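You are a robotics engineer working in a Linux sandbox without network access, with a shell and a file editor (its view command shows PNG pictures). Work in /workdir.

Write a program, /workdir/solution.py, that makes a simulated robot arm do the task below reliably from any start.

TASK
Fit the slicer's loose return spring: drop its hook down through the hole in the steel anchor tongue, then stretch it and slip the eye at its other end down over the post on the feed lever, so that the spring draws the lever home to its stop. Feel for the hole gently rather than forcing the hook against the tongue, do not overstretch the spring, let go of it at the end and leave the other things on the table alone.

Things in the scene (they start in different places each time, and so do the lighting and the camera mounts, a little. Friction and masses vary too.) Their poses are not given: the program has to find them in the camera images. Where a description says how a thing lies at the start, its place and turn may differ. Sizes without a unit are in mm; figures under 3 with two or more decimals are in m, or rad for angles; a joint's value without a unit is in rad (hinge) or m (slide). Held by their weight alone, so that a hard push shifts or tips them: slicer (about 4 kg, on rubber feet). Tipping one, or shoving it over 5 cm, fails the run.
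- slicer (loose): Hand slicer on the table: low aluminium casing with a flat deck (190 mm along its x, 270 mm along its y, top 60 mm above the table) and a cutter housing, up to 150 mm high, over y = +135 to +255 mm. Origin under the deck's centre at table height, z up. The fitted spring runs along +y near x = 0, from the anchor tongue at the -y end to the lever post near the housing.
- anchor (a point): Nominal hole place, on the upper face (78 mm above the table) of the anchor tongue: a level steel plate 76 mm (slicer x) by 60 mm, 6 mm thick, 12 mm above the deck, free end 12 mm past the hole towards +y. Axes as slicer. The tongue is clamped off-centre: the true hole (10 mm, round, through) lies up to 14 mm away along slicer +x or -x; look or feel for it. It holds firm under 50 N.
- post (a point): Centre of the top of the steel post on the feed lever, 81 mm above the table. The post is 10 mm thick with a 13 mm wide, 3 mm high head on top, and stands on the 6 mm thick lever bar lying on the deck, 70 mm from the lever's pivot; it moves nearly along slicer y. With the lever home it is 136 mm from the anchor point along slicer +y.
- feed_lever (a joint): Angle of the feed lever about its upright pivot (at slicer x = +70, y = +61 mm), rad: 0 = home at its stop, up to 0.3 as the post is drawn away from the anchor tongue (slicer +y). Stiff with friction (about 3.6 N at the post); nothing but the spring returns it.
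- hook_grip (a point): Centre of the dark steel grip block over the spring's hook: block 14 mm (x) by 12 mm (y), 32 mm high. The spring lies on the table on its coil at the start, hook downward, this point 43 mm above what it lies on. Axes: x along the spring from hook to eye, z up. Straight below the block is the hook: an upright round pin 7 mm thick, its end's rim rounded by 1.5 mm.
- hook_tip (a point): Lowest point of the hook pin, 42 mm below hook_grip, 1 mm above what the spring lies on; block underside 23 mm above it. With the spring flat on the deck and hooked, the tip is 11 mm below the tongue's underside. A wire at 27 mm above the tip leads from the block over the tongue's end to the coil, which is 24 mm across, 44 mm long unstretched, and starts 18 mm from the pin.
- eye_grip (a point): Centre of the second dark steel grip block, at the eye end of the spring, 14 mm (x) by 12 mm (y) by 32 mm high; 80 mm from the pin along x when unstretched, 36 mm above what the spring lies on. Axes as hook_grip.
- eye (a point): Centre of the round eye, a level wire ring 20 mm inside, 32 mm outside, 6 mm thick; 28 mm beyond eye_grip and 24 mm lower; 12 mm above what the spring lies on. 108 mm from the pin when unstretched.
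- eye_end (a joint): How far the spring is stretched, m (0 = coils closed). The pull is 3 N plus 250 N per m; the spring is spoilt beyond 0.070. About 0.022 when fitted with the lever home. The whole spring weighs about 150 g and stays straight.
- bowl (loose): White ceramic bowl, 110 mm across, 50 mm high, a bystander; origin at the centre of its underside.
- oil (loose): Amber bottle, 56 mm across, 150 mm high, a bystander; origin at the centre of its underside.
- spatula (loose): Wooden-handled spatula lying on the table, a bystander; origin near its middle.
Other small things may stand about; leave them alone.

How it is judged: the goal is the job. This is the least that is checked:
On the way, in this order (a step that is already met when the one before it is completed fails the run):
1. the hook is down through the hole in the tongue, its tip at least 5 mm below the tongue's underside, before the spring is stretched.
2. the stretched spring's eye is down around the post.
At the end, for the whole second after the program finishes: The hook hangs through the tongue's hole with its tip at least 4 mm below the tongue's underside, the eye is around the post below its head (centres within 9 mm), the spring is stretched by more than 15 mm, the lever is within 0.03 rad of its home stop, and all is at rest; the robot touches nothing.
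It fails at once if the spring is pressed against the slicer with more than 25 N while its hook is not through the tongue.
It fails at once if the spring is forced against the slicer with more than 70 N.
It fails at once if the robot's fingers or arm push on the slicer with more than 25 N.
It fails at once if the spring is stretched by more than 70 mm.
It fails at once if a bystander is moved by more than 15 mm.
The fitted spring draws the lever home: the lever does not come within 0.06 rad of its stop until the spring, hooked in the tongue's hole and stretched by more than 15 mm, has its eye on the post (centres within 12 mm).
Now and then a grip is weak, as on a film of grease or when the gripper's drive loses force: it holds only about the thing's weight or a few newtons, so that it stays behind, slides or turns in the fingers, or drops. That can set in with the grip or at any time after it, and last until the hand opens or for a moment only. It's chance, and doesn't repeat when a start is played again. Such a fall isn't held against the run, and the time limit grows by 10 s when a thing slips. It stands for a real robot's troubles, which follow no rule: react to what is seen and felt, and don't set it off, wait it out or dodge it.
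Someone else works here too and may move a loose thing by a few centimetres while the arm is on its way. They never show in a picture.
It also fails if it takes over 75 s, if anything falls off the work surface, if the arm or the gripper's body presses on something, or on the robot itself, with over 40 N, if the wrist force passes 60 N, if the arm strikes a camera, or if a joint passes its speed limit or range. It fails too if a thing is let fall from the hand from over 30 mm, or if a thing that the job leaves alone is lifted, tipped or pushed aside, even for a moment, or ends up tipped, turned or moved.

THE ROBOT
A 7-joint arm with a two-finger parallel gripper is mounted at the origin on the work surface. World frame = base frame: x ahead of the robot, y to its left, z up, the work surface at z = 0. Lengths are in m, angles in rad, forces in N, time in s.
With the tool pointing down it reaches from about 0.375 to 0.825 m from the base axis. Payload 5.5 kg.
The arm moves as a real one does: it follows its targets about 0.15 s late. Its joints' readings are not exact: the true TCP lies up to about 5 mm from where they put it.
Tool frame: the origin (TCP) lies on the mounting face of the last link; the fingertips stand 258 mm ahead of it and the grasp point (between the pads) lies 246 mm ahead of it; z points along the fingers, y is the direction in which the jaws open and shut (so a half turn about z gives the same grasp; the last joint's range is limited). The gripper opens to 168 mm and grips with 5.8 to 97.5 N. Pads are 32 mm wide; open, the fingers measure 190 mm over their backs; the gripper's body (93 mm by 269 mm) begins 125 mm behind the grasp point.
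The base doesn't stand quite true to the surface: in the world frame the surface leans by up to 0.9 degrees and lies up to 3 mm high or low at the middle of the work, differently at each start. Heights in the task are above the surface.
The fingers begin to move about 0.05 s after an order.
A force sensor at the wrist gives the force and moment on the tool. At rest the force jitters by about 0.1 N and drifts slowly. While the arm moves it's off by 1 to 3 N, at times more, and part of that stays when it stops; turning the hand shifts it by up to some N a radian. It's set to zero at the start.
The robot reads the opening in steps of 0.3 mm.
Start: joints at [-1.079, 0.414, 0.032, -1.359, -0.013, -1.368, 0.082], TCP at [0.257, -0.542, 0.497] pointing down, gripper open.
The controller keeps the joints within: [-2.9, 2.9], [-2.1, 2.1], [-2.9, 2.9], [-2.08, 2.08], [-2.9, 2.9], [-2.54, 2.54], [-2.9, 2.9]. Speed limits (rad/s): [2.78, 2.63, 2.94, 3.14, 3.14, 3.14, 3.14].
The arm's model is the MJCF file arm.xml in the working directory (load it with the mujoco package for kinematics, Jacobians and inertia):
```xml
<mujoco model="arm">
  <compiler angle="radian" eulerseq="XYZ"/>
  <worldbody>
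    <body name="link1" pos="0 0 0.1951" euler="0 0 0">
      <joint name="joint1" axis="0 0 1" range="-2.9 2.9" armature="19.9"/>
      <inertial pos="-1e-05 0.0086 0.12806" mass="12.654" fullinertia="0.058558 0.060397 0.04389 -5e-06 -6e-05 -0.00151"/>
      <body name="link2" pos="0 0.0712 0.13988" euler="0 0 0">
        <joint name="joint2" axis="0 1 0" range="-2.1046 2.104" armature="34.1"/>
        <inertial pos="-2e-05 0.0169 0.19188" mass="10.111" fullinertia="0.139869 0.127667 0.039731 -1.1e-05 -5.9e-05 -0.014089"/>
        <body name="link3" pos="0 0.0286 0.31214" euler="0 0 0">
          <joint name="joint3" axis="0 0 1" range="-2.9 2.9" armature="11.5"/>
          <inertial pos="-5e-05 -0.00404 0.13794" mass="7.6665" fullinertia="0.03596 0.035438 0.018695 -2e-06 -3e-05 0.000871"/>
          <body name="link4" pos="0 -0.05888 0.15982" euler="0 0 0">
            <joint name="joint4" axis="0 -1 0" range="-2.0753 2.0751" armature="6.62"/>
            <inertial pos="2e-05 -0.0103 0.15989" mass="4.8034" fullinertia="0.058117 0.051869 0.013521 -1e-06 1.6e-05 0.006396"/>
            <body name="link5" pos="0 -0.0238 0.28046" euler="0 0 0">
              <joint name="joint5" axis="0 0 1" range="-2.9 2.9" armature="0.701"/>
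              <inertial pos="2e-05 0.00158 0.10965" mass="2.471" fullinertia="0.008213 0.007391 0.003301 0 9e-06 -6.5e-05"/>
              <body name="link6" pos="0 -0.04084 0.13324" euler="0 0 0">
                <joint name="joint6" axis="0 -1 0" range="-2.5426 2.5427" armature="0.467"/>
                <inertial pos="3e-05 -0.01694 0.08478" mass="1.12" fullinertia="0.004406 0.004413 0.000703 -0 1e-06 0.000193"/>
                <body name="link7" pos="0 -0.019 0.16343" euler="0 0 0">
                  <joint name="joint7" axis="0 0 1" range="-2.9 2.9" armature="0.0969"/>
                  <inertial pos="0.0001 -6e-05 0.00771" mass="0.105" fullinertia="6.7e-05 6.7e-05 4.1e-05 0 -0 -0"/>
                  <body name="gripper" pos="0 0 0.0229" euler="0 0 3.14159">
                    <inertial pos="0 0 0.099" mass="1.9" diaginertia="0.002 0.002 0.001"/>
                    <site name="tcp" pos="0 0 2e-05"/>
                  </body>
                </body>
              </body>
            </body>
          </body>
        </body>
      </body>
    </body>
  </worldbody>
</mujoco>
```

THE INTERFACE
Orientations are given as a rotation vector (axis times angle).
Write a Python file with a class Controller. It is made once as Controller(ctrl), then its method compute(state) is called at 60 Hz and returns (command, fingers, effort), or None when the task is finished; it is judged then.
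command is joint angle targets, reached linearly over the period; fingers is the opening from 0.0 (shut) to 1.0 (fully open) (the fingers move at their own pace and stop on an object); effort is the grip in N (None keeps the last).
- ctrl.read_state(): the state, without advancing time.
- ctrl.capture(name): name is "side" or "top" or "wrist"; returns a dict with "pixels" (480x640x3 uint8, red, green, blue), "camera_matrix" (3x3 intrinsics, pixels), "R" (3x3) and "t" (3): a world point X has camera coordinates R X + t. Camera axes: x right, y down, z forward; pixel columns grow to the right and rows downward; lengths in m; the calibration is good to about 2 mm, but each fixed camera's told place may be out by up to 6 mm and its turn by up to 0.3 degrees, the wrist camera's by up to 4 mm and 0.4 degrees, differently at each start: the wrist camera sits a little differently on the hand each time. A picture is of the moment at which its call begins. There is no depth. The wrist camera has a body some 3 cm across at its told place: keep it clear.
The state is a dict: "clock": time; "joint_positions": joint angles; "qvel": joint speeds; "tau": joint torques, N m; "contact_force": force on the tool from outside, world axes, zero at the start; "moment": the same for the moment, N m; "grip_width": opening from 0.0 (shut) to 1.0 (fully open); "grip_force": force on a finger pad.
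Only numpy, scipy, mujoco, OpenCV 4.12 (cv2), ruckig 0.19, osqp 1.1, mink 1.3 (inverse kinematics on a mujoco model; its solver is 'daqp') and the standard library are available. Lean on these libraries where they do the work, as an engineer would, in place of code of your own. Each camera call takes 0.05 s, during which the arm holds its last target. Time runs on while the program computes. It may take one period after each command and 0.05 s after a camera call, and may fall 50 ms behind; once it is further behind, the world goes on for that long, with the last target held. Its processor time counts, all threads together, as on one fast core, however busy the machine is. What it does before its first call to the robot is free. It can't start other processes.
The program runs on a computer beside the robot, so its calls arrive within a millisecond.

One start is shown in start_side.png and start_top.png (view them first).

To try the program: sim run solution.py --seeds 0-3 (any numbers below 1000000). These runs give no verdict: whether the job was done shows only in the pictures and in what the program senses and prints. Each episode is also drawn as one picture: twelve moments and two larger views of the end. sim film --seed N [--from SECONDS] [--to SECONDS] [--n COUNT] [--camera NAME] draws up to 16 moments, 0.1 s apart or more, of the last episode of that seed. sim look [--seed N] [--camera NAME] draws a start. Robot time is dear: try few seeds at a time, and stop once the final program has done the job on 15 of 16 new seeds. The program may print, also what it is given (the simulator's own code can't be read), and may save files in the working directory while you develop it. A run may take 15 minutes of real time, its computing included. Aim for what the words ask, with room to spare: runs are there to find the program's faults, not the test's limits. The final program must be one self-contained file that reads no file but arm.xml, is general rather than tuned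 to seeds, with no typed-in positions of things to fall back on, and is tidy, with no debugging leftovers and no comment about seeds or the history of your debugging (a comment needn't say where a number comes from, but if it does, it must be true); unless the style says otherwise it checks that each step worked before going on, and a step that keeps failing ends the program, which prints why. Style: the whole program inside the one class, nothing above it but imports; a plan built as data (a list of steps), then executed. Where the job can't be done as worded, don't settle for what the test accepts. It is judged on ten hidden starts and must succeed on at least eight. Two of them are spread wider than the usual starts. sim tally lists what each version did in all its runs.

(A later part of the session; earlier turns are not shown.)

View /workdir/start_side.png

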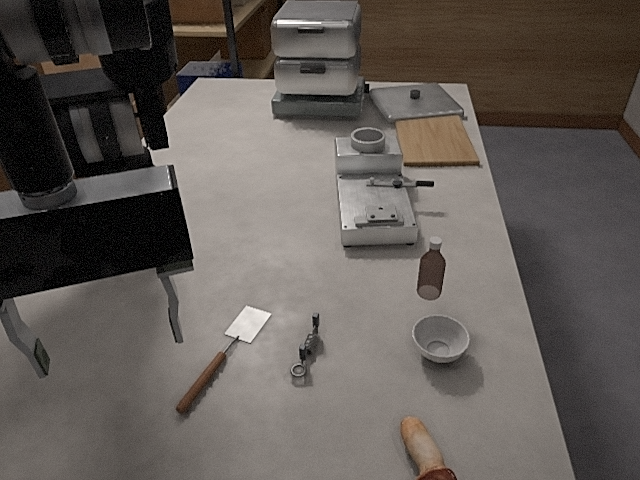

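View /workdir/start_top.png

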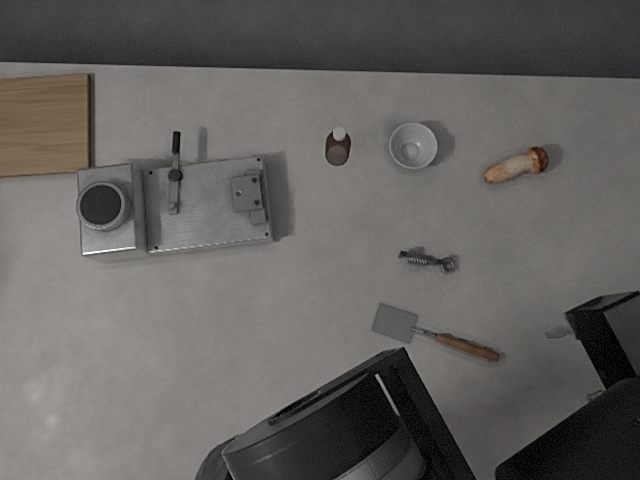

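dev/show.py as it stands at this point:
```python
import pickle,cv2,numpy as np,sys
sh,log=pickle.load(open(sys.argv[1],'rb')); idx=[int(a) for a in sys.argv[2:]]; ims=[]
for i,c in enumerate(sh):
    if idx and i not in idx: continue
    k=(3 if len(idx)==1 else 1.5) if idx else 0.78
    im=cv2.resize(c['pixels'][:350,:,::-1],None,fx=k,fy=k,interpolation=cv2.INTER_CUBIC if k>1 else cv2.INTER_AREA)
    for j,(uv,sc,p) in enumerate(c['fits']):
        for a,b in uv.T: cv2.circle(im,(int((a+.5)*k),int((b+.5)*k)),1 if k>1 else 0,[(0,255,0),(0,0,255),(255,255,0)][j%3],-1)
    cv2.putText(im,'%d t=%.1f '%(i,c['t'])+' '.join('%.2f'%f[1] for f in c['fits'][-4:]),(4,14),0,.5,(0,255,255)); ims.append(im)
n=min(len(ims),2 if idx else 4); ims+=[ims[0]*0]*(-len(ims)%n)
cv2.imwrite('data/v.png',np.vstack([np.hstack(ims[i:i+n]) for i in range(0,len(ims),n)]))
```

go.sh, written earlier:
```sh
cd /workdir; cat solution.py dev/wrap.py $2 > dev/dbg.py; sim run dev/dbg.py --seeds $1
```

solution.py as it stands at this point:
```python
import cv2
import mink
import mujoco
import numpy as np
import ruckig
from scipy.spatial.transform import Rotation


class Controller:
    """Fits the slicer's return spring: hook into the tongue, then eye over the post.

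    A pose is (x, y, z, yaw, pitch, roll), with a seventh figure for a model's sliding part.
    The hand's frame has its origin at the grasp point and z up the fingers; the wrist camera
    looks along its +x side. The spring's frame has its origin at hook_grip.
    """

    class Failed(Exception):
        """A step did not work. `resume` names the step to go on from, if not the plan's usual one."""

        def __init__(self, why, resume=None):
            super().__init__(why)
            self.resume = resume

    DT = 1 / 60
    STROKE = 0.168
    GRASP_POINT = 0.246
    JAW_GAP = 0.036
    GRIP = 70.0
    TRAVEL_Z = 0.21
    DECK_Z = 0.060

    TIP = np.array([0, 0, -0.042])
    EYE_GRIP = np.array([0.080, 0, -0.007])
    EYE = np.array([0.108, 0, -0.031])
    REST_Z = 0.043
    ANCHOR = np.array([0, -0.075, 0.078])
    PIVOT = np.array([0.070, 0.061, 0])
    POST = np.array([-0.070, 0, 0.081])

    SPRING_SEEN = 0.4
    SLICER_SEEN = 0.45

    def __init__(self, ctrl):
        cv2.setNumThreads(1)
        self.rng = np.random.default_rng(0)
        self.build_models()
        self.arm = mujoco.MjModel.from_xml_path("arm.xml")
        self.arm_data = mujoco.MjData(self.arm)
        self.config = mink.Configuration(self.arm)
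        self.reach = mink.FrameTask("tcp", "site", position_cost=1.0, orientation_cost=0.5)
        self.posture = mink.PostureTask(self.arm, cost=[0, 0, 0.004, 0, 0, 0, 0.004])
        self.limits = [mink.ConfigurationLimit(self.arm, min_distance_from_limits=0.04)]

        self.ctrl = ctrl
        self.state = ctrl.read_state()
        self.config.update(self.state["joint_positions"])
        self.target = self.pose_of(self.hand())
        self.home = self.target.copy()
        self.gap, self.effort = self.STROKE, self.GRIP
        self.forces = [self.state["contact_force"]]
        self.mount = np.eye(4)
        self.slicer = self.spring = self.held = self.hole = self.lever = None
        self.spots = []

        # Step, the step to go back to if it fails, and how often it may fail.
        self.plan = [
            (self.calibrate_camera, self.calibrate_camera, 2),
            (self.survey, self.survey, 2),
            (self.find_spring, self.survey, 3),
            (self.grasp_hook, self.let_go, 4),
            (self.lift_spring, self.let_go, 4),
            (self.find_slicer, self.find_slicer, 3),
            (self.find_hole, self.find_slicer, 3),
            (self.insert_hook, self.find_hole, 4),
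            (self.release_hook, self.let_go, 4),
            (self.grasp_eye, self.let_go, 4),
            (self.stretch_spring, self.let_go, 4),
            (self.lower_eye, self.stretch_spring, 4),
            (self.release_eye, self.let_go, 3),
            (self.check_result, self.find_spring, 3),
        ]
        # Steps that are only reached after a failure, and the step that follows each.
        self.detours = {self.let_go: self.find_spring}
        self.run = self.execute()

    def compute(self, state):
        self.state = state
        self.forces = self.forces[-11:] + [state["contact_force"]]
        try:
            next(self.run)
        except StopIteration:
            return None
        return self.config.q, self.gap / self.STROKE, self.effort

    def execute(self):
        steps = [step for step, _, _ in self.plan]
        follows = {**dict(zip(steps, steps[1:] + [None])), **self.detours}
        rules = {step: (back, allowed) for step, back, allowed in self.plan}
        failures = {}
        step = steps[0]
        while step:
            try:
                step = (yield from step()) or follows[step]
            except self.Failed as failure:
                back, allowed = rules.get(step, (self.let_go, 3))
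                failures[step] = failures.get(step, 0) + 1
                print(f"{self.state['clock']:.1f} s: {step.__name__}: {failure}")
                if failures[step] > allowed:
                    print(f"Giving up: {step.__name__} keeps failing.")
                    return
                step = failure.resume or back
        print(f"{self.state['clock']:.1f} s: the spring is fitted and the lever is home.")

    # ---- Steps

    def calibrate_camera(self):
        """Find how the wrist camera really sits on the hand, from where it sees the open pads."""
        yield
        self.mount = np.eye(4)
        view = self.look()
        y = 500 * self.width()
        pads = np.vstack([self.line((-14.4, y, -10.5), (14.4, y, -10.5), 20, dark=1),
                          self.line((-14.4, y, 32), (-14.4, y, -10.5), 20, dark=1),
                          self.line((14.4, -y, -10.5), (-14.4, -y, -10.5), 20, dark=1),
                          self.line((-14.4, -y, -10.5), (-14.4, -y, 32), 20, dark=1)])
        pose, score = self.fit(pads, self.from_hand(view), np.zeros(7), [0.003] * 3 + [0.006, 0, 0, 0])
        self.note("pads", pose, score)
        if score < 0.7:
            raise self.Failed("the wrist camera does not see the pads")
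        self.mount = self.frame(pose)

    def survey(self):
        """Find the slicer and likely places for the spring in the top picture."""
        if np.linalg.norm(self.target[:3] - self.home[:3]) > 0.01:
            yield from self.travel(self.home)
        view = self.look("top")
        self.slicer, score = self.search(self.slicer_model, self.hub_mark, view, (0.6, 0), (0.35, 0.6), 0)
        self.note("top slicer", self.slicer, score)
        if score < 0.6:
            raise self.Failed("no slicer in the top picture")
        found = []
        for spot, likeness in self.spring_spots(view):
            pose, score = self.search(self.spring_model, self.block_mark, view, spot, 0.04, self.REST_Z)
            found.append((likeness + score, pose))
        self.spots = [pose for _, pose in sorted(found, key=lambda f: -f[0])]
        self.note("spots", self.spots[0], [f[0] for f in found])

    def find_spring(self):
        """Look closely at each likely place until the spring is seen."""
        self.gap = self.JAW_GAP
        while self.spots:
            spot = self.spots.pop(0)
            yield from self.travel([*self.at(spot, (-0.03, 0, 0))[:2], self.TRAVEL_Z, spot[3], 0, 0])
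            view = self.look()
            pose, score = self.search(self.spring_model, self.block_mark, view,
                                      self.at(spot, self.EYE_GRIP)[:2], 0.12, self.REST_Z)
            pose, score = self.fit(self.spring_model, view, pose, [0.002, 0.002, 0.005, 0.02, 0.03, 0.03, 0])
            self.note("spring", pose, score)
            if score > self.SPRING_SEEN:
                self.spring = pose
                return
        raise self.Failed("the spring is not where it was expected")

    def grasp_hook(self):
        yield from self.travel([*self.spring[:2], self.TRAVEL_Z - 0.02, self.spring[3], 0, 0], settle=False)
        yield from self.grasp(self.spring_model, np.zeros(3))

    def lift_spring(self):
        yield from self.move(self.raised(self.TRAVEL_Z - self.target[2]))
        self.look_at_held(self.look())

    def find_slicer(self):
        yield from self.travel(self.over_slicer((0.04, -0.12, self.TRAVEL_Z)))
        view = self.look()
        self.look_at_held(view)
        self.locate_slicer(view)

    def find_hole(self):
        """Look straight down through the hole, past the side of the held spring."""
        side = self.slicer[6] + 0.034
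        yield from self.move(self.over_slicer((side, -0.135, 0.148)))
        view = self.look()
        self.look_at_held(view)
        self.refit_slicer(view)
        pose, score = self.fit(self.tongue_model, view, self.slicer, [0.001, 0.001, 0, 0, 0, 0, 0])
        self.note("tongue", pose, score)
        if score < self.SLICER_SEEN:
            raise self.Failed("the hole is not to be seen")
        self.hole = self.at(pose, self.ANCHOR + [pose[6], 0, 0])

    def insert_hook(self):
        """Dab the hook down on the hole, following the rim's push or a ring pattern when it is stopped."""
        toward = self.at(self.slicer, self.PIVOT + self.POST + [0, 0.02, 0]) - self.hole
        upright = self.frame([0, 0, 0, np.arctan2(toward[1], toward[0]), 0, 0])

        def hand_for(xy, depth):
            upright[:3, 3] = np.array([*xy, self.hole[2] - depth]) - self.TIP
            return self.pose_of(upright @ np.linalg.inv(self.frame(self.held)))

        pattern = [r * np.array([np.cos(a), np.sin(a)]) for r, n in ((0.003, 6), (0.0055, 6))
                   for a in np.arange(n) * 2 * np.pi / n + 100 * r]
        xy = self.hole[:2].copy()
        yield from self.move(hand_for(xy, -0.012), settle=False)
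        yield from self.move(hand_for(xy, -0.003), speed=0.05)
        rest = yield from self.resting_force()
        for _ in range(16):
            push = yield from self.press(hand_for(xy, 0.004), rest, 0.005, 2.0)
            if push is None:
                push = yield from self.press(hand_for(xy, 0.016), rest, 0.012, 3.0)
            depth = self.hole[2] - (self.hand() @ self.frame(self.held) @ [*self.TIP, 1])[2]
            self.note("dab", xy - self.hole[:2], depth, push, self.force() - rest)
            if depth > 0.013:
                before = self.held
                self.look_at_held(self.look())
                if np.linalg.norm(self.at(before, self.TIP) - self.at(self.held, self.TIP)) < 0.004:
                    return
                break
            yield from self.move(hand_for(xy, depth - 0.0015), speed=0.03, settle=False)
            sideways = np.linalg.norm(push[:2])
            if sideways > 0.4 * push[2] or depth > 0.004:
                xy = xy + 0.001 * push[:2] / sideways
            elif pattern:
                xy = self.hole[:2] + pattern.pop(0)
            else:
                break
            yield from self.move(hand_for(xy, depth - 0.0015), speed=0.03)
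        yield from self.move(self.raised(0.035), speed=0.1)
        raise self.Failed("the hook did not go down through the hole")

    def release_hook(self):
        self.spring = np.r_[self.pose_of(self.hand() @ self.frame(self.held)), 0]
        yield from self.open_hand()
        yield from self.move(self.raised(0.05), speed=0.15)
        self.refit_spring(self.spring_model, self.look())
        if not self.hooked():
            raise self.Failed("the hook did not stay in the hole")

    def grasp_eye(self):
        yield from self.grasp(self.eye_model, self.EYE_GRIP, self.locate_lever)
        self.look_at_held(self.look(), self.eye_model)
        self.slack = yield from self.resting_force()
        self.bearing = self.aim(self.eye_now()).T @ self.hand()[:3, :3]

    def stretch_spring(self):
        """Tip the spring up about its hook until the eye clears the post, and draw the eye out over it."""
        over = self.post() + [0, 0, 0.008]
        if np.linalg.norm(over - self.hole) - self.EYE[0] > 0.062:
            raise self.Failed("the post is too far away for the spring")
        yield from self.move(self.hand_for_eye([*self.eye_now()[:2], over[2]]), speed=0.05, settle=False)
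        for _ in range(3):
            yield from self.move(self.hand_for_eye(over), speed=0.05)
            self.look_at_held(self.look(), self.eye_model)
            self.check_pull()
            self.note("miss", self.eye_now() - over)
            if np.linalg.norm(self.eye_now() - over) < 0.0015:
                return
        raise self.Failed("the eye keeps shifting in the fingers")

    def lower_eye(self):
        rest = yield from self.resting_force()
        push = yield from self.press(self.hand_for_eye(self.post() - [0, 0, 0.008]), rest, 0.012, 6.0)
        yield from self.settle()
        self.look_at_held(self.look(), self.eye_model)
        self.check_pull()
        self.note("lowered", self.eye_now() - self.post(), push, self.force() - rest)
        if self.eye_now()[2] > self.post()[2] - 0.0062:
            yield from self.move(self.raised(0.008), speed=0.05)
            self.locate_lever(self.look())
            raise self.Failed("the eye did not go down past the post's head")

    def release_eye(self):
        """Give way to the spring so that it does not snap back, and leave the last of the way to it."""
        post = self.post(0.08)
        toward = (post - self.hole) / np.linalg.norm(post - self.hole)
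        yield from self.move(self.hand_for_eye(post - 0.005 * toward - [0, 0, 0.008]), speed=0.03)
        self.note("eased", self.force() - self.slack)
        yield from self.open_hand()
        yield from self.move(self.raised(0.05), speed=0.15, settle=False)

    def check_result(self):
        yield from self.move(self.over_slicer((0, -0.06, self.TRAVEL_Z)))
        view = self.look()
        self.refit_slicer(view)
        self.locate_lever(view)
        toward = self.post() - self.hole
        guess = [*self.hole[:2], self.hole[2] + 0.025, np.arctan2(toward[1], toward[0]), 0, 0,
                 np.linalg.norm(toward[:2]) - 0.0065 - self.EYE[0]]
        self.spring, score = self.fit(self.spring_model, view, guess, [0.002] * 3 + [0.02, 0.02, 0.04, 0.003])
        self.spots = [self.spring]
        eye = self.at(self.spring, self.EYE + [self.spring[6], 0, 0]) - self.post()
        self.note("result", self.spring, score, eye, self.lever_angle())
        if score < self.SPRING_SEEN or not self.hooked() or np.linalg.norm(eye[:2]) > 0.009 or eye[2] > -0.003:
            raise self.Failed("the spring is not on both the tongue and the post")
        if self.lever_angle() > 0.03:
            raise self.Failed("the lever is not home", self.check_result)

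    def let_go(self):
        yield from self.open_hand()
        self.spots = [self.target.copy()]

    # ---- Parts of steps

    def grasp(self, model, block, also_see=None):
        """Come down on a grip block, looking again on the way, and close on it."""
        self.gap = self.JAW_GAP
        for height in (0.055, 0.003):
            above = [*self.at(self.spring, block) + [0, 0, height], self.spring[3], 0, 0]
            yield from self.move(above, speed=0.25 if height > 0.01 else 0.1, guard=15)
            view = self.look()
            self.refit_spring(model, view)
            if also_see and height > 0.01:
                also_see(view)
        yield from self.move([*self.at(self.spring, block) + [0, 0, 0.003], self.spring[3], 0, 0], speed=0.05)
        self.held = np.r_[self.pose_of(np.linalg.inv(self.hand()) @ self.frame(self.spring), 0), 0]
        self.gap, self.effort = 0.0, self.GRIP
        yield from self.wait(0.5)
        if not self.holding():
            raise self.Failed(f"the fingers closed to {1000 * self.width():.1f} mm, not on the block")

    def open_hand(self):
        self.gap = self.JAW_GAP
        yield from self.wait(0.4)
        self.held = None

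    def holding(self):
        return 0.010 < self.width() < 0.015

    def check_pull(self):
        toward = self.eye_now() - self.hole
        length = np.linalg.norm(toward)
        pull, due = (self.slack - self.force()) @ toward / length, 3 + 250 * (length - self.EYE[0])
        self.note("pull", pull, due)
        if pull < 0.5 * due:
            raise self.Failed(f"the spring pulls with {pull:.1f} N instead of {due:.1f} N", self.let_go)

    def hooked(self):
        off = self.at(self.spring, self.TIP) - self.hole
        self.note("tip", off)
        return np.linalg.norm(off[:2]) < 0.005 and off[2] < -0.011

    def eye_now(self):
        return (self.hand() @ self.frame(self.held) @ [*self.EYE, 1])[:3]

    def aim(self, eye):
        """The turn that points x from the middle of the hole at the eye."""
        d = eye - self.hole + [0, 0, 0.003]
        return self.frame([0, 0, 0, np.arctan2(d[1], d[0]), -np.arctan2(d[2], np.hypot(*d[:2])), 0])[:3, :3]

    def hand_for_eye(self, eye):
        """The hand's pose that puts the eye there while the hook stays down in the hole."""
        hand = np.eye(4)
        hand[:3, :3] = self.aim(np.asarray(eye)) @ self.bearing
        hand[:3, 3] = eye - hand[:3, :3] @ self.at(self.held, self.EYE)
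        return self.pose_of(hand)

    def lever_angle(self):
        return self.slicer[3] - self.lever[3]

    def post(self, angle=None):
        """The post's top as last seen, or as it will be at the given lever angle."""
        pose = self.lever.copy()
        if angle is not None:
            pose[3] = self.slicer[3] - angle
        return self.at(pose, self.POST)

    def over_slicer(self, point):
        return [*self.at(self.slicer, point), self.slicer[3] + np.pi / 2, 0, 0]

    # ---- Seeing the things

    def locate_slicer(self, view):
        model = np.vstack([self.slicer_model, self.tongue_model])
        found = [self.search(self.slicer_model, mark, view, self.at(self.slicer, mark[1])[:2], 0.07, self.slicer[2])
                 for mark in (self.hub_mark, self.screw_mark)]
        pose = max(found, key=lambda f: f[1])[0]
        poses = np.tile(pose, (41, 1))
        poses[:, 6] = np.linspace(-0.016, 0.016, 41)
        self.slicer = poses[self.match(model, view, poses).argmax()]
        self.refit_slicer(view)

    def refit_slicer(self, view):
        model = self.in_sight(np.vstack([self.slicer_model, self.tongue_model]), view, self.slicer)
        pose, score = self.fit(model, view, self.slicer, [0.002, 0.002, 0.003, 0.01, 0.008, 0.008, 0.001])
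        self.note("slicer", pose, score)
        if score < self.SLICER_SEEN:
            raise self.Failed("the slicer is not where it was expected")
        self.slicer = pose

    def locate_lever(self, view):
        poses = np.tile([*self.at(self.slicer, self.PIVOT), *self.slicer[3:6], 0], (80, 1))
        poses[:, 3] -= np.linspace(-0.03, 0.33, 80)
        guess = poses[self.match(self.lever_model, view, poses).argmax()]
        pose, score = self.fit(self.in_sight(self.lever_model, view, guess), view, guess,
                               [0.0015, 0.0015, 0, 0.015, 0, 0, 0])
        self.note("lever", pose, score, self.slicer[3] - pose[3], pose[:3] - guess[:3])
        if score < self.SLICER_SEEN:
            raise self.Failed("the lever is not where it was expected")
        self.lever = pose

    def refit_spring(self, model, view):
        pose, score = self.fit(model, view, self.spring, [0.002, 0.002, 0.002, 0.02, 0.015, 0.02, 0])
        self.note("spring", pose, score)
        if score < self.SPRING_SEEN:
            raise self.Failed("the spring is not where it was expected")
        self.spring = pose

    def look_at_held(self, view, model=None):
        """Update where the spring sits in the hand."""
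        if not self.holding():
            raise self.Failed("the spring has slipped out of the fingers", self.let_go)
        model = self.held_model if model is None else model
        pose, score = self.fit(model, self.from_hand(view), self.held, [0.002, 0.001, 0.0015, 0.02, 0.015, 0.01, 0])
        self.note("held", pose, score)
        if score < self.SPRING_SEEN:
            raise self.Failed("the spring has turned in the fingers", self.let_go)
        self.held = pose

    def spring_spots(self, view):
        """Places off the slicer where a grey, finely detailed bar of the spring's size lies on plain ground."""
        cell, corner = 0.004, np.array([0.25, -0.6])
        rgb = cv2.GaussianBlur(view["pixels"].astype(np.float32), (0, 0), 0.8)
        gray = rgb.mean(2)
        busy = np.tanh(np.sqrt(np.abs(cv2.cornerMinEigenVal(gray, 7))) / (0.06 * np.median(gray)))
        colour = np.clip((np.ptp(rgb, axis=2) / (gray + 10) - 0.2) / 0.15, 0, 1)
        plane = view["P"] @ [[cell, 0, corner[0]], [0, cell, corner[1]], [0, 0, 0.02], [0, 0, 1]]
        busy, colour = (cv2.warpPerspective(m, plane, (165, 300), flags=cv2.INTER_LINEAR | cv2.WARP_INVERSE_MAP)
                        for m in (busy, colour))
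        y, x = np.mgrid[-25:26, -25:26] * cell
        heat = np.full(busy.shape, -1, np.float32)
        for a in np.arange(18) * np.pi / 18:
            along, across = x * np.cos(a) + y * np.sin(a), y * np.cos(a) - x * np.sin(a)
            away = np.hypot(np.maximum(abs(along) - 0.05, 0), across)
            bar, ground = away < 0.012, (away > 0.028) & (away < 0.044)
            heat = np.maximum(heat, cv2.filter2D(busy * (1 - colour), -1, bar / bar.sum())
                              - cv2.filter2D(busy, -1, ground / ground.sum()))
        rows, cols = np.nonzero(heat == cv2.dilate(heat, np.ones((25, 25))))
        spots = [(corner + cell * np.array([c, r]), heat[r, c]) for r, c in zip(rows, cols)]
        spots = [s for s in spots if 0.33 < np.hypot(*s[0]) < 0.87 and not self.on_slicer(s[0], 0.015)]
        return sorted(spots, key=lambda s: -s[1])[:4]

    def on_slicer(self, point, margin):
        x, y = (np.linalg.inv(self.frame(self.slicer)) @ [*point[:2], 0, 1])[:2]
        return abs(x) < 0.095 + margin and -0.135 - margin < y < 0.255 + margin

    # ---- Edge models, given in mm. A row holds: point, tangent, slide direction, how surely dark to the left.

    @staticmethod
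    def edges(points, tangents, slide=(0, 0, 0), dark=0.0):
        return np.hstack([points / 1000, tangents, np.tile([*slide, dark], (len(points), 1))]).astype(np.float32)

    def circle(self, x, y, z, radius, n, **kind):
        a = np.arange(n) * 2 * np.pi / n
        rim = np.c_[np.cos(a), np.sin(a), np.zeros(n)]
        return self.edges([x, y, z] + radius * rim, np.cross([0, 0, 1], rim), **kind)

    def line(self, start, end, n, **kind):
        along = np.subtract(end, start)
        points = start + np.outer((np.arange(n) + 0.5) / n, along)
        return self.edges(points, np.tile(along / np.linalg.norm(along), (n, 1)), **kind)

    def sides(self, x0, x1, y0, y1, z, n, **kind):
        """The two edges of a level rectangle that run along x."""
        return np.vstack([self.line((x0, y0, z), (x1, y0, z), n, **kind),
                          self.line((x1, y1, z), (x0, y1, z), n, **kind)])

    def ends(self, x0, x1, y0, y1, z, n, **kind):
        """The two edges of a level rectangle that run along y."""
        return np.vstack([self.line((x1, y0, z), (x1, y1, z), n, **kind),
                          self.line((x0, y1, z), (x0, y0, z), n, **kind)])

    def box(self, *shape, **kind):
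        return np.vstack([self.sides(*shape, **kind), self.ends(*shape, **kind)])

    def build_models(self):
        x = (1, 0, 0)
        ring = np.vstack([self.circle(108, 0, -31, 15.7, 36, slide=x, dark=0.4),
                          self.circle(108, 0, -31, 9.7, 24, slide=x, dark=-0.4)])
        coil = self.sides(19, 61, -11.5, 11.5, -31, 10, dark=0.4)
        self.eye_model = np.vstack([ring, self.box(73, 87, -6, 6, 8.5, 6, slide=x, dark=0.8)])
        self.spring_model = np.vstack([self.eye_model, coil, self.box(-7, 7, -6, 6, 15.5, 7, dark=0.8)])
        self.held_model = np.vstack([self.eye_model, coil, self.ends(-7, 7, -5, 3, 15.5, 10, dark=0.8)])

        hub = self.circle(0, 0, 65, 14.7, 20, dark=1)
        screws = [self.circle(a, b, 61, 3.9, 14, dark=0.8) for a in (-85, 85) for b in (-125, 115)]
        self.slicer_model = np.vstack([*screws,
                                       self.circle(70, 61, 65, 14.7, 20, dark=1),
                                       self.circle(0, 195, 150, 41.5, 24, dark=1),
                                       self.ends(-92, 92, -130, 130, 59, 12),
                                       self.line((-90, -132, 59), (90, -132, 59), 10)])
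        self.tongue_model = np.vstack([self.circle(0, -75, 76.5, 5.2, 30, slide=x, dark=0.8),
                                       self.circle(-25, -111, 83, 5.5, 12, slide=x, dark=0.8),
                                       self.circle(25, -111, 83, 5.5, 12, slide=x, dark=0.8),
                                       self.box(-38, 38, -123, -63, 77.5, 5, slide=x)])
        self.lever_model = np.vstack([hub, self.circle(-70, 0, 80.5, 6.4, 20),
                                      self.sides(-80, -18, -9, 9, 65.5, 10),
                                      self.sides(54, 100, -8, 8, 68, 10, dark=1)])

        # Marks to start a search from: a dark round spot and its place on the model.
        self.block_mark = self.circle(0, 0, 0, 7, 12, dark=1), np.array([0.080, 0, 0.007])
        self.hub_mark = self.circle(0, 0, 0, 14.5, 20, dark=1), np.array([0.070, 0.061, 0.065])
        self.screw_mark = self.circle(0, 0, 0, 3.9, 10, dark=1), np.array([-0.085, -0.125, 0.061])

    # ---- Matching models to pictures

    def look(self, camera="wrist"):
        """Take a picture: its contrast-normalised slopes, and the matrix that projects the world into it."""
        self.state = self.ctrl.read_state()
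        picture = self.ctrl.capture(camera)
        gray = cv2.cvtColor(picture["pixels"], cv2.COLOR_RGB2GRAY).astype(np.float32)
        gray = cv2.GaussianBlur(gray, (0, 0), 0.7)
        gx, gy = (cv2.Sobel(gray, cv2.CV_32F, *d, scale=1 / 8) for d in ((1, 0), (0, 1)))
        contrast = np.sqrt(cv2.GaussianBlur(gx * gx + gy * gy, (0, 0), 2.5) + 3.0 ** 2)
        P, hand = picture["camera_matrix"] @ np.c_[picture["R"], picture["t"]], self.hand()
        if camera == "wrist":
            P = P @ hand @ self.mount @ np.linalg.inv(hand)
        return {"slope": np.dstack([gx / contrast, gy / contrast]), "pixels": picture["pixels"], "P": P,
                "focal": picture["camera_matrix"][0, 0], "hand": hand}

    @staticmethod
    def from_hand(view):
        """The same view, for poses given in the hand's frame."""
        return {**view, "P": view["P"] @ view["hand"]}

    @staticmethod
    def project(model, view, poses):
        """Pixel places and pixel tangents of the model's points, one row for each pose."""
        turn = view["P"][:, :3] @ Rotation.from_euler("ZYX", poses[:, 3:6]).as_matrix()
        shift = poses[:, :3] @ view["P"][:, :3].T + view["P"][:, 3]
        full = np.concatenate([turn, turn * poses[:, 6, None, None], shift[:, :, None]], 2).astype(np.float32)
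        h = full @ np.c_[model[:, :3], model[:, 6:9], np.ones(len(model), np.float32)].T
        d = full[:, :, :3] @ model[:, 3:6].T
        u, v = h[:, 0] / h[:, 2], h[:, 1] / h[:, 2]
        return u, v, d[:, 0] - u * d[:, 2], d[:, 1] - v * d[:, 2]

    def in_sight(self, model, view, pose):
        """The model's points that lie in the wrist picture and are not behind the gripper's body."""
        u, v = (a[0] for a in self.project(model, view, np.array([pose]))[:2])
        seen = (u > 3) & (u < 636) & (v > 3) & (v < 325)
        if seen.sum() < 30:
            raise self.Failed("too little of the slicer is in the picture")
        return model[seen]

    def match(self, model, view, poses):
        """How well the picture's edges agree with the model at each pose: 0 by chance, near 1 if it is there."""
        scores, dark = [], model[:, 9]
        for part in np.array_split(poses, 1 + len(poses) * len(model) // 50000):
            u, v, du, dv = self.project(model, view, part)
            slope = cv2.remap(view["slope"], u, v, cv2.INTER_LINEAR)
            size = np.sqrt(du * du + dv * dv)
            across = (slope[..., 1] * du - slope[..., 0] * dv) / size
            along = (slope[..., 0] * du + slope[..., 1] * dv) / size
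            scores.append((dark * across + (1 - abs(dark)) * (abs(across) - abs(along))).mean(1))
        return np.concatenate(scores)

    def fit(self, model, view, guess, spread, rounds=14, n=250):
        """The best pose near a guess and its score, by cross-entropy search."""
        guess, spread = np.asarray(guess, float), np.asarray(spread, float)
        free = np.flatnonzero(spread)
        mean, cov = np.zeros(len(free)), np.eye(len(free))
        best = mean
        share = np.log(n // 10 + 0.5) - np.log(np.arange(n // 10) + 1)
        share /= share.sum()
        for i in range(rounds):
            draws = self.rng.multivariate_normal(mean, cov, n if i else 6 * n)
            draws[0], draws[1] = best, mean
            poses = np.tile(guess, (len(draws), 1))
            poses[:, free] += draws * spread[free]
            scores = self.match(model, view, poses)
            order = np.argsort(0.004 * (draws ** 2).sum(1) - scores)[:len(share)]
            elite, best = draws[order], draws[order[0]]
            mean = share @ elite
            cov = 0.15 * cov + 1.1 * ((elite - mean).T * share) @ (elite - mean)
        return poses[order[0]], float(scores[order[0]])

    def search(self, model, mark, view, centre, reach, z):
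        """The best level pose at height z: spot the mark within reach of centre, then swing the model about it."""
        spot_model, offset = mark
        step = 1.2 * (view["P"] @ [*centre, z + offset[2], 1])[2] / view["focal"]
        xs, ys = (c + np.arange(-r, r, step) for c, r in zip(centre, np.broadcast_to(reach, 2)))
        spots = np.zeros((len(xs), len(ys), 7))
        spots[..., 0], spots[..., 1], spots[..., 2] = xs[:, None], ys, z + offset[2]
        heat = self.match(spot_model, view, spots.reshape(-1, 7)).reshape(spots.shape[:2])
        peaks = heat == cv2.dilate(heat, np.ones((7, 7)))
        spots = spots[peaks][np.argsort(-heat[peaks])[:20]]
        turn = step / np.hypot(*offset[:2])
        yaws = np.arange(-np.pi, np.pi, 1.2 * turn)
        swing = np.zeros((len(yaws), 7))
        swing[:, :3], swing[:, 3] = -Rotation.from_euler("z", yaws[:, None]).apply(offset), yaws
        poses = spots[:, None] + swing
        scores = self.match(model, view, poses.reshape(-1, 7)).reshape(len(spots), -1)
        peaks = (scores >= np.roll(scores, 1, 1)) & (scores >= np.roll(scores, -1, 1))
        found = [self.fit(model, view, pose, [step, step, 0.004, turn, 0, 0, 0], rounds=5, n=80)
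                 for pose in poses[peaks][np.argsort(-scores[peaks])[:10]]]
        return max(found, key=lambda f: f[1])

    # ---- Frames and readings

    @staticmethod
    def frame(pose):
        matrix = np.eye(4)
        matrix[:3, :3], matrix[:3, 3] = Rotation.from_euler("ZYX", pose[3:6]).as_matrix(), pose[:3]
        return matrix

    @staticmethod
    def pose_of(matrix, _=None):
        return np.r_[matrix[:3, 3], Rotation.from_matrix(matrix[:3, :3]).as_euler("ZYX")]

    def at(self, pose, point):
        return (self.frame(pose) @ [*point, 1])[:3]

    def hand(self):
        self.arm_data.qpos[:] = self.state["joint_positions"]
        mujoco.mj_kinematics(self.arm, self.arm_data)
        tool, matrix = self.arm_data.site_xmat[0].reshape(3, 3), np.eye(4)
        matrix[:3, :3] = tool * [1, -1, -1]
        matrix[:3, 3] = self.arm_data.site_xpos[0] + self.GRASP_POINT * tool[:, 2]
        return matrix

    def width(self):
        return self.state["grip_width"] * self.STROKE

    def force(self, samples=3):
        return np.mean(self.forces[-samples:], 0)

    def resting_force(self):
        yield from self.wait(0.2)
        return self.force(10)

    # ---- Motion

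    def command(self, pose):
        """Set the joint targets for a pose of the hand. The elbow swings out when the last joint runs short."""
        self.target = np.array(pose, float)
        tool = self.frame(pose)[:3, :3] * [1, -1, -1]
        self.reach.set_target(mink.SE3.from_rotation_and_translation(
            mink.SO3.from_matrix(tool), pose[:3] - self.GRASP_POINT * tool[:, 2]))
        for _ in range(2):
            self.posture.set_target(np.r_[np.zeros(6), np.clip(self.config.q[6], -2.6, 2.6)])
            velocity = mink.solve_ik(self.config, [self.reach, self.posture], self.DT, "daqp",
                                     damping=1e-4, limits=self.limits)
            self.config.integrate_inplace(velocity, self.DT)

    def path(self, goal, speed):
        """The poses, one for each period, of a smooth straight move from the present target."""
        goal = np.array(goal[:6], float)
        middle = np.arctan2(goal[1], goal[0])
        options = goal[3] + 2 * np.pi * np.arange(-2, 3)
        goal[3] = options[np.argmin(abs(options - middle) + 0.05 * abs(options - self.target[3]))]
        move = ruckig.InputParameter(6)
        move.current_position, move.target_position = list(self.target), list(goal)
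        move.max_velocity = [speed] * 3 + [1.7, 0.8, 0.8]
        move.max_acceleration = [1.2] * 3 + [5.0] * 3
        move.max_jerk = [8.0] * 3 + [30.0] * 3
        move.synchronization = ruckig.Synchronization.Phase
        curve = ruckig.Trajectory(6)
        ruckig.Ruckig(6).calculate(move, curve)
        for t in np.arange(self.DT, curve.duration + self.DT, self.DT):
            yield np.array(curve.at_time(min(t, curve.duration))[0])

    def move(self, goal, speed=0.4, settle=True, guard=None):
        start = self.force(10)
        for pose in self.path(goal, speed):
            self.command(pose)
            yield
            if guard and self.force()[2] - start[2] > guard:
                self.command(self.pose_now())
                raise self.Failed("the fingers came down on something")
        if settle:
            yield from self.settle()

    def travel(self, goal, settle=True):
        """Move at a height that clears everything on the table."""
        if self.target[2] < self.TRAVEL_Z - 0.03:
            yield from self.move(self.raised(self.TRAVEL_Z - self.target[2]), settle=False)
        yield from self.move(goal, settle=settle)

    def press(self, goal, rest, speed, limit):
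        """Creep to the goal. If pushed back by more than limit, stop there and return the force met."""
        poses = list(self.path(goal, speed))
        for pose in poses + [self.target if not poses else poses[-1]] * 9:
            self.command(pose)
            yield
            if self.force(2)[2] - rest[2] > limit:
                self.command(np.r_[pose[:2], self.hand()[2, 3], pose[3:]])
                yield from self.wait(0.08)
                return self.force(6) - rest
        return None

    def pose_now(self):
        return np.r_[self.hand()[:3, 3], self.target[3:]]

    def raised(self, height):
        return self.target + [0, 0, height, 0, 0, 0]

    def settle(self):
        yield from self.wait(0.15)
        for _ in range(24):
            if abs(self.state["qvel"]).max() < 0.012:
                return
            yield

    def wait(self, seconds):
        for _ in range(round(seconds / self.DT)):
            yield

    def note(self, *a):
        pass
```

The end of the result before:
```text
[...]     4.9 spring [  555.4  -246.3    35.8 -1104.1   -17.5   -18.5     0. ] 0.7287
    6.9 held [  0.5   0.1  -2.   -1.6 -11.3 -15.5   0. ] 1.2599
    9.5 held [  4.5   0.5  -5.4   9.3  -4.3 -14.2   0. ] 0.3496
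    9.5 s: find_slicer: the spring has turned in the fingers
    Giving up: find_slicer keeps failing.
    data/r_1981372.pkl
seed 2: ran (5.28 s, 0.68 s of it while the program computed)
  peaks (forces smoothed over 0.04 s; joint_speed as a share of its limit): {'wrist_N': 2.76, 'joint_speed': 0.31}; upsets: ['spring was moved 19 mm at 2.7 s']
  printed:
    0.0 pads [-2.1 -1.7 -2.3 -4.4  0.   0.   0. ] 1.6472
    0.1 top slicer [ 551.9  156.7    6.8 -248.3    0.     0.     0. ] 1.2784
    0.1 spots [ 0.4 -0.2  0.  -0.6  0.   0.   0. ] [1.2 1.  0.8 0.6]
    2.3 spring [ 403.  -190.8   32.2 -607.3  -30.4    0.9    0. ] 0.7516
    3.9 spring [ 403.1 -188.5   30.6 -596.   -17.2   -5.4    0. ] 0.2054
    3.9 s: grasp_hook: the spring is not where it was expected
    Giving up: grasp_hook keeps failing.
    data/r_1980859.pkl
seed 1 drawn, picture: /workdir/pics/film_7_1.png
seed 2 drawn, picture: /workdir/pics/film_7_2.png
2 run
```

```bash
cd /workdir; python dev/show.py data/r_1981372.pkl 4 5 6 2
```

View /workdir/data/v.png

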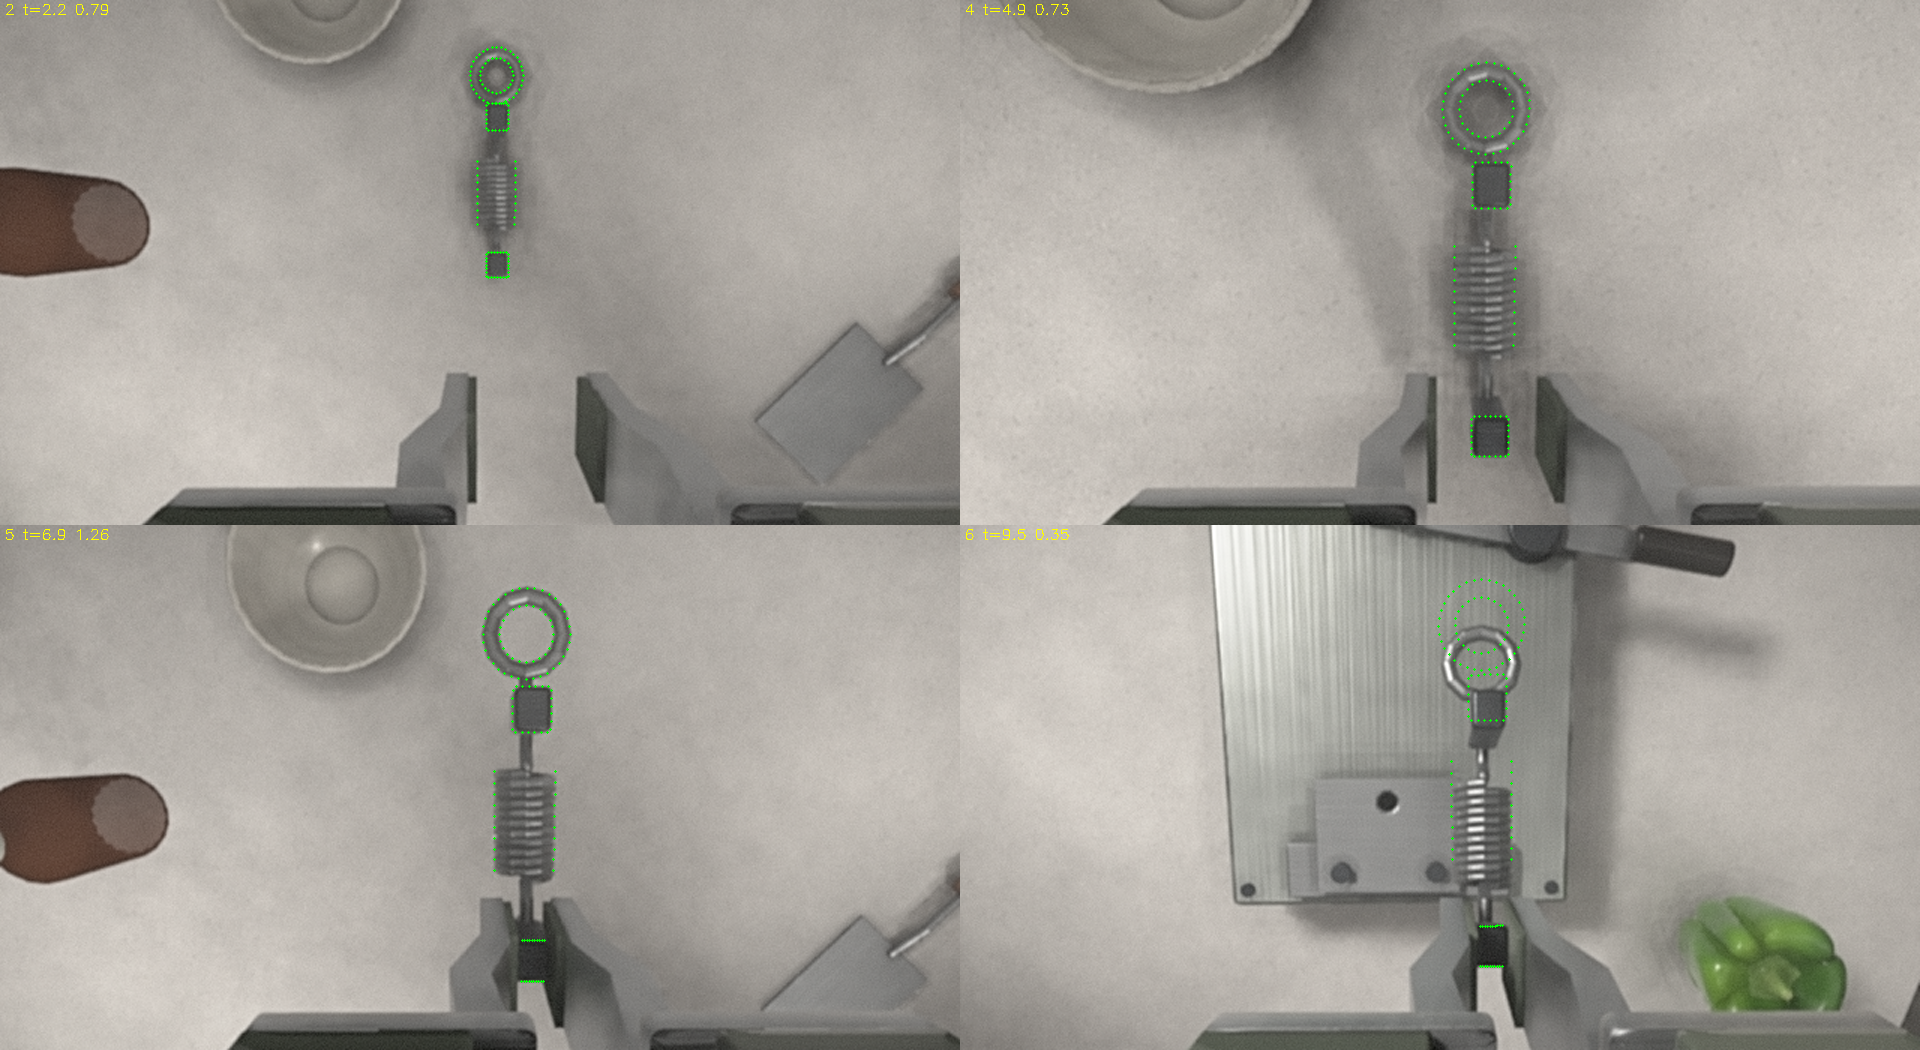

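```bash
cd /workdir; cat > dev/ed.py <<'E'
def sub(*pairs):
    s=open('/workdir/solution.py').read()
    for a,b in zip(pairs[::2],pairs[1::2]):
        assert s.count(a)==1,(s.count(a),a); s=s.replace(a,b)
    open('/workdir/solution.py','w').write(s)
def method(name,new):
    s=open('/workdir/solution.py').read()
    a=s.index('    def %s('%name)
    import re
    m=re.search(r'\n\n    (def |@|# ----)|\Z',s[a:]); b=a+m.start()
    open('/workdir/solution.py','w').write(s[:a]+new.strip('\n')+s[b:])
E
python - <<'E'
import sys; sys.path.insert(0,'dev')
from ed import *
sub("""min_distance_from_limits=0.04)]""","""min_distance_from_limits=0.04),
                       mink.VelocityLimit(self.arm, {f"joint{i}": 2.2 for i in range(1, 8)})]""",
"""[self.reach, self.posture], self.DT, "daqp\"""","""[self.reach, self.posture], self.DT / 2, "daqp\"""",
"integrate_inplace(velocity, self.DT)","integrate_inplace(velocity, self.DT / 2)",
"""        coil = self.sides(19, 61, -11.5, 11.5, -31, 10, dark=0.4)
""","""        turns = self.line((20, 0, -19.5), (60, 0, -19.5), 24)
        turns[:, 1], turns[:, 3:6] = np.tile([-0.003, 0.003], 12), (0, 1, 0)
        coil = np.vstack([turns, self.sides(19, 61, -11.5, 11.5, -31, 10, dark=0.4)])
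""",
"self.over_slicer((side, -0.135, 0.148))","self.over_slicer((side, -0.135, 0.105 + self.hang()))",
"self.over_slicer((0.04, -0.12, self.TRAVEL_Z))","self.over_slicer((0.04, -0.12, self.TRAVEL_Z))",
"    def check_pull(self):","""    def hang(self):
        \"\"\"How far the held spring reaches below the grasp point.\"\"\"
        return -min(self.at(self.held, self.TIP)[2], self.at(self.held, self.EYE + [0.016, 0, -0.003])[2])

    def check_pull(self):""")
method('refit_spring','''
    def refit_spring(self, model, view):
        """Update the lying spring's pose, which may have been shifted or swung since it was last seen."""
        moved = self.search(model, self.block_mark, view, self.at(self.spring, self.EYE_GRIP)[:2], 0.05,
                            self.spring[2])[0]
        pose, score = max((self.fit(model, view, guess, [0.002, 0.002, 0.002, 0.02, 0.015, 0.02, 0])
                           for guess in (self.spring, moved)), key=lambda f: f[1])
        self.note("spring", pose, score)
        if score < self.SPRING_SEEN:
            raise self.Failed("the spring is not where it was expected")
        self.spring = pose
''')
method('look_at_held','''
    def look_at_held(self, view, model=None):
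        """Update where the spring sits in the hand: a weak grip may have let it slide or turn."""
        if not self.holding():
            raise self.Failed("the spring has slipped out of the fingers", self.let_go)
        block = np.zeros(3) if model is None else self.EYE_GRIP
        model = (self.held_model if model is None else model).copy()
        model[:, :3] -= block
        view, last = self.from_hand(view), np.r_[self.at(self.held, block), self.held[3:]]
        spread = [0.002, 0.001, 0.0015, 0.02, 0.015, 0.01, 0]
        pose, score = self.fit(model, view, last, spread)
        x, z, pitch = np.meshgrid(np.arange(-0.02, 0.0201, 0.001), np.arange(-0.024, 0.0101, 0.004),
                                  np.arange(-0.5, 1.4, 0.04))
        poses = np.tile(last, (x.size, 1))
        poses[:, 0], poses[:, 2], poses[:, 4] = x.ravel(), z.ravel(), pitch.ravel()
        for guess in poses[np.argsort(-self.match(model, view, poses))[:2]]:
            other, other_score = self.fit(model, view, guess, np.multiply(spread, [1, 1, 2, 1.5, 2, 2, 0]))
            if other_score > score + 0.05:
                pose, score = other, other_score
        self.note("held", pose, score)
        if score < self.SPRING_SEEN:
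            raise self.Failed("the spring is not to be seen in the fingers", self.let_go)
        self.held = np.r_[self.at(pose, -block), pose[3:]]
''')
sub("""        for height in (0.055, 0.003):
            above = [*self.at(self.spring, block) + [0, 0, height], self.spring[3], 0, 0]
            yield from self.move(above, speed=0.25 if height > 0.01 else 0.1, guard=15)
            view = self.look()
            self.refit_spring(model, view)
            if also_see and height > 0.01:
                also_see(view)
""","""        for height in (0.055, 0.003):
            above = [*self.at(self.spring, block) + [0, 0, height], self.spring[3], 0, 0]
            if height < 0.01:
                yield from self.move([*above[:2], self.target[2], *above[3:]], settle=False)
            yield from self.move(above, speed=0.25 if height > 0.01 else 0.1, guard=15)
            view = self.look()
            self.refit_spring(model, view)
            if also_see and height > 0.01:
                also_see(view)
""")
E
bash dev/go.sh 1-3 dev/once.py
```

```text
seed 1: ran (24.89 s, 2.09 s of it while the program computed)
  peaks (forces smoothed over 0.04 s; joint_speed as a share of its limit): {'wrist_N': 13.21, 'joint_speed': 0.44}
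  printed:
    0.0 pads [-0.9  2.  -1.2  2.5  0.   0.   0. ] 1.6505
    0.1 top slicer [551.3 200.4  -3.8 266.    0.    0.    0. ] 1.0626
    0.1 spots [ 0.5 -0.2  0.  -1.1  0.   0.   0. ] [1.1 0.8 0.7 0.6]
    2.2 spring [  555.1  -246.8    37.7 -1104.5   -12.7   -14.2     0. ] 0.7451
    4.0 spring [  555.5  -246.5    37.9 -1102.8    -0.9   -14.6     0. ] 0.7410
    5.2 spring [  555.6  -246.4    37.4 -1107.1    -4.3   -12.5     0. ] 0.7268
    7.5 held [-0.3  0.2 -5.2 -3.4 82.5 -6.6  0. ] 1.1499
    10.2 held [-0.3  0.1 -5.2 -1.6 80.  -4.8  0. ] 0.9100
    10.2 slicer [553.1 194.8  -1.5 267.    3.3   2.   -4.7] 1.1219
    11.4 held [-0.3  0.3 -5.2 -4.7 81.7 -3.1  0. ] 0.8028
    11.4 slicer [553.2 195.1  -1.1 268.6   2.4   3.8  -4.6] 1.0781
    11.4 tongue [553.2 195.1  -1.1 268.6   2.4   3.8  -4.6] 0.9790
    15.8 dab [0. 0.] 0.0160 - [-0.1  0.1 -0.4]
    15.8 held [ -0.3   0.2  -5.2  -5.3  82.3 -12.3   0. ] 0.5564
    17.1 spring [ 567.7  120.    97.1 1722.3    9.6   19.     0. ] 0.5735
    17.1 tip [ -1.9  -1.9 -21.6]
    18.3 spring [ 558.6  118.4   93.9 1605.4   -7.   -19.2    0. ] 0.6163
    18.3 lever [605.3 271.8  -1.  100.9   2.4   3.8   0. ] 0.8533 0.1677 [ 0.8 -0.7  0. ]
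    19.9 spring [ 537.8  118.7   99.8 1368.7   -6.8    1.6    0. ] 0.5542
    21.5 held [  0.1   1.2  -2.9 -19.   -2.2 -20.3   0. ] 0.5246
    23.5 held [ -4.    1.9 -23.5  47.3 -35.6  27.3   0. ] 0.3866
    23.5 s: stretch_spring: the spring is not to be seen in the fingers
    Giving up: stretch_spring keeps failing.
    data/r_1988964.pkl
seed 2: ran (28.78 s, 2.08 s of it while the program computed)
  peaks (forces smoothed over 0.04 s; joint_speed as a share of its limit): {'wrist_N': 17.57, 'joint_speed': 0.41}; upsets: ['spring was moved 19 mm at 2.8 s']
  printed:
    0.0 pads [-2.1 -1.7 -2.3 -4.4  0.   0.   0. ] 1.6472
    0.1 top slicer [ 551.9  156.7    6.8 -248.3    0.     0.     0. ] 1.2784
    0.1 spots [ 0.4 -0.2  0.  -0.6  0.   0.   0. ] [1.1 0.9 0.7 0.6]
    2.3 spring [ 402.9 -190.7   32.6 -605.1  -29.3   -1.4    0. ] 0.6906
    4.0 spring [ 419.8 -199.2   34.4 -604.2  -18.7   -2.1    0. ] 0.8030
    5.5 spring [ 419.9 -199.    34.7 -603.1  -14.    -1.     0. ] 0.8097
    7.7 held [ -0.    0.1  -2.8  -0.6 -12.4  -6.1   0. ] 1.1654
    9.8 held [  0.4   0.3  -3.   -4.  -11.3  -4.4   0. ] 0.9042
    9.8 slicer [ 544.3  158.8   -1.3 -247.9    1.7   -2.1    3.2] 1.1268
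    11.2 held [  0.4   0.6  -2.9  -7.5 -10.7  -1.    0. ] 0.8405
    11.2 slicer [ 544.4  159.2   -0.3 -246.     2.1   -3.9    3.2] 0.9883
    11.2 tongue [ 544.3  159.3   -0.3 -246.     2.1   -3.9    3.2] 0.8665
    15.6 dab [0. 0.] 0.0160 - [-0.3  0.3  0. ]
    15.6 held [  0.5   0.8  -2.6 -10.7 -11.4   2.5   0. ] 0.6171
    16.9 spring [ 528.5   84.4   99.7 1327.3  -20.3    1.3    0. ] 0.5539
    16.9 tip [ -0.8  -0.8 -20.3]
    18.1 spring [ 511.9   86.8  105.9 1137.2    2.3   -0.7    0. ] 0.5742
    18.1 lever [ 627.5  200.2   -0.7 -453.     2.1   -3.9    0. ] 0.9672 0.2070 [ 0.4 -1.2  0. ]
    19.8 spring [ 512.8   86.9  105.1 1142.4   12.6  -10.8    0. ] 0.5601
    20.8 held [  2.2  -1.    0.3   7.2 169.5  29.1   0. ] 0.5278
    22.9 held [  3.7  -1.3   2.5  24.6 152.8  25.7   0. ] 0.4718
    22.9 pull 16.8938 13.4099
    22.9 miss [-0.6  0.1  1.2]
    24.7 held [  2.4  -1.4   1.7  30.6 186.9  25.8   0. ] 0.4951
    24.7 pull 15.9830 12.4194
    24.7 lowered [-1.3 -3.5 -7.2] [0.  0.4 9.1] [0.3 0.4 8.3]
    25.4 eased [-1.2 -9.7  9.7]
    27.4 slicer [ 544.4  159.1    1.  -247.6    2.4    0.4    3.1] 0.6987
    27.4 lever [ 627.4  201.2    0.8 -249.8    2.4    0.4    0. ] 1.0087 0.0022 [0.2 0.1 0. ]
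    27.4 result [ 529.2   88.6  101.9 1347.2   -9.8   -0.9   24.7] 0.6178 [-1.  -0.1 -9.8] 0.0022
    27.4 tip [ -0.1   3.  -18.1]
    27.4 s: the spring is fitted and the lever is home.
    data/r_1988997.pkl
seed 3: ran (25.12 s, 2.17 s of it while the program computed)
  peaks (forces smoothed over 0.04 s; joint_speed as a share of its limit): {'wrist_N': 15.3, 'joint_speed': 0.39}; upsets: ['spring was moved 25 mm at 1.5 s']
  printed:
    0.0 pads [ 0.7 -0.6  0.   1.4  0.   0.   0. ] 1.6397
    0.1 top slicer [417.3  96.4  -0.2  50.6   0.    0.    0. ] 1.3252
    0.1 spots [ 0.4 -0.2  0.   0.4  0.   0.   0. ] [1.  1.1 0.6 0.5]
    2.3 spring [ 349.3 -210.9   32.   387.5  -22.6    9.9    0. ] 0.6438
    4.3 spring [ 349.3 -211.6   31.4  391.6  -26.9   -4.3    0. ] 0.7421
    5.6 spring [ 349.4 -211.6   31.1  390.1  -36.5    0.4    0. ] 0.7957
    7.8 held [ -0.1  -0.1  -2.7   2.2 -32.2  -4.5   0. ] 1.0692
    9.4 held [ -0.1   0.1  -2.4  -2.3 -32.1  -5.8   0. ] 1.0760
    9.4 slicer [414.7 101.8  -3.7  39.2   6.7   1.9 -11.6] 1.2393
    10.9 held [ -0.1   0.2  -2.4  -3.6 -32.4  -3.    0. ] 0.9940
    10.9 slicer [415.  102.1  -3.1  40.    8.1   6.1 -11.7] 1.1085
    10.9 tongue [415.  102.   -3.1  40.    8.1   6.1 -11.7] 0.9740
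    15.2 dab [0. 0.] 0.0161 - [-0.2 -0.  -0. ]
    15.2 held [ -0.1   0.1  -2.4  -3.2 -32.   -2.9   0. ] 0.7714
    16.7 spring [ 407.1   24.9   94.  1605.5  -11.4   -6.2    0. ] 0.7074
    16.7 tip [  0.4  -0.8 -22.6]
    17.8 spring [ 406.    24.2   93.6 1601.    -7.8  -30.2    0. ] 0.5938
    17.8 lever [ 480.8  165.4   -3.2 -115.8    8.1    6.1    0. ] 0.9782 0.1557 [-1.7 -0.4  0. ]
    19.1 spring [ 387.6   19.6   98.6 1505.5    1.    -4.4    0. ] 0.5942
    20.5 held [  5.5  -1.2  -5.8  52.8 -88.3  48.5   0. ] 0.5711
    22.6 held [  3.1  -1.3 -13.3  18.7 -75.7  62.5   0. ] 0.5289
    22.6 pull 12.5152 11.1928
    22.6 miss [-2.1 -6.  -8.5]
    23.2 held [  3.4  -1.3 -12.1   9.4 -94.6  62.    0. ] 0.4687
    23.2 pull 13.4421 12.3726
    23.2 miss [-0.4 -1.9  1.3]
    23.7 held [   3.8   -1.1  -11.7   19.3 -102.2   69.4    0. ] 0.4696
    23.7 pull 13.2872 12.2802
    23.7 miss [-1.4 -2.3  1.8]
    23.7 s: stretch_spring: the eye keeps shifting in the fingers
    Giving up: stretch_spring keeps failing.
    data/r_1988772.pkl
seed 1 drawn, picture: /workdir/pics/film_10_1.png
seed 2 drawn, picture: /workdir/pics/film_10_2.png
seed 3 drawn, picture: /workdir/pics/film_10_3.png
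3 run
```

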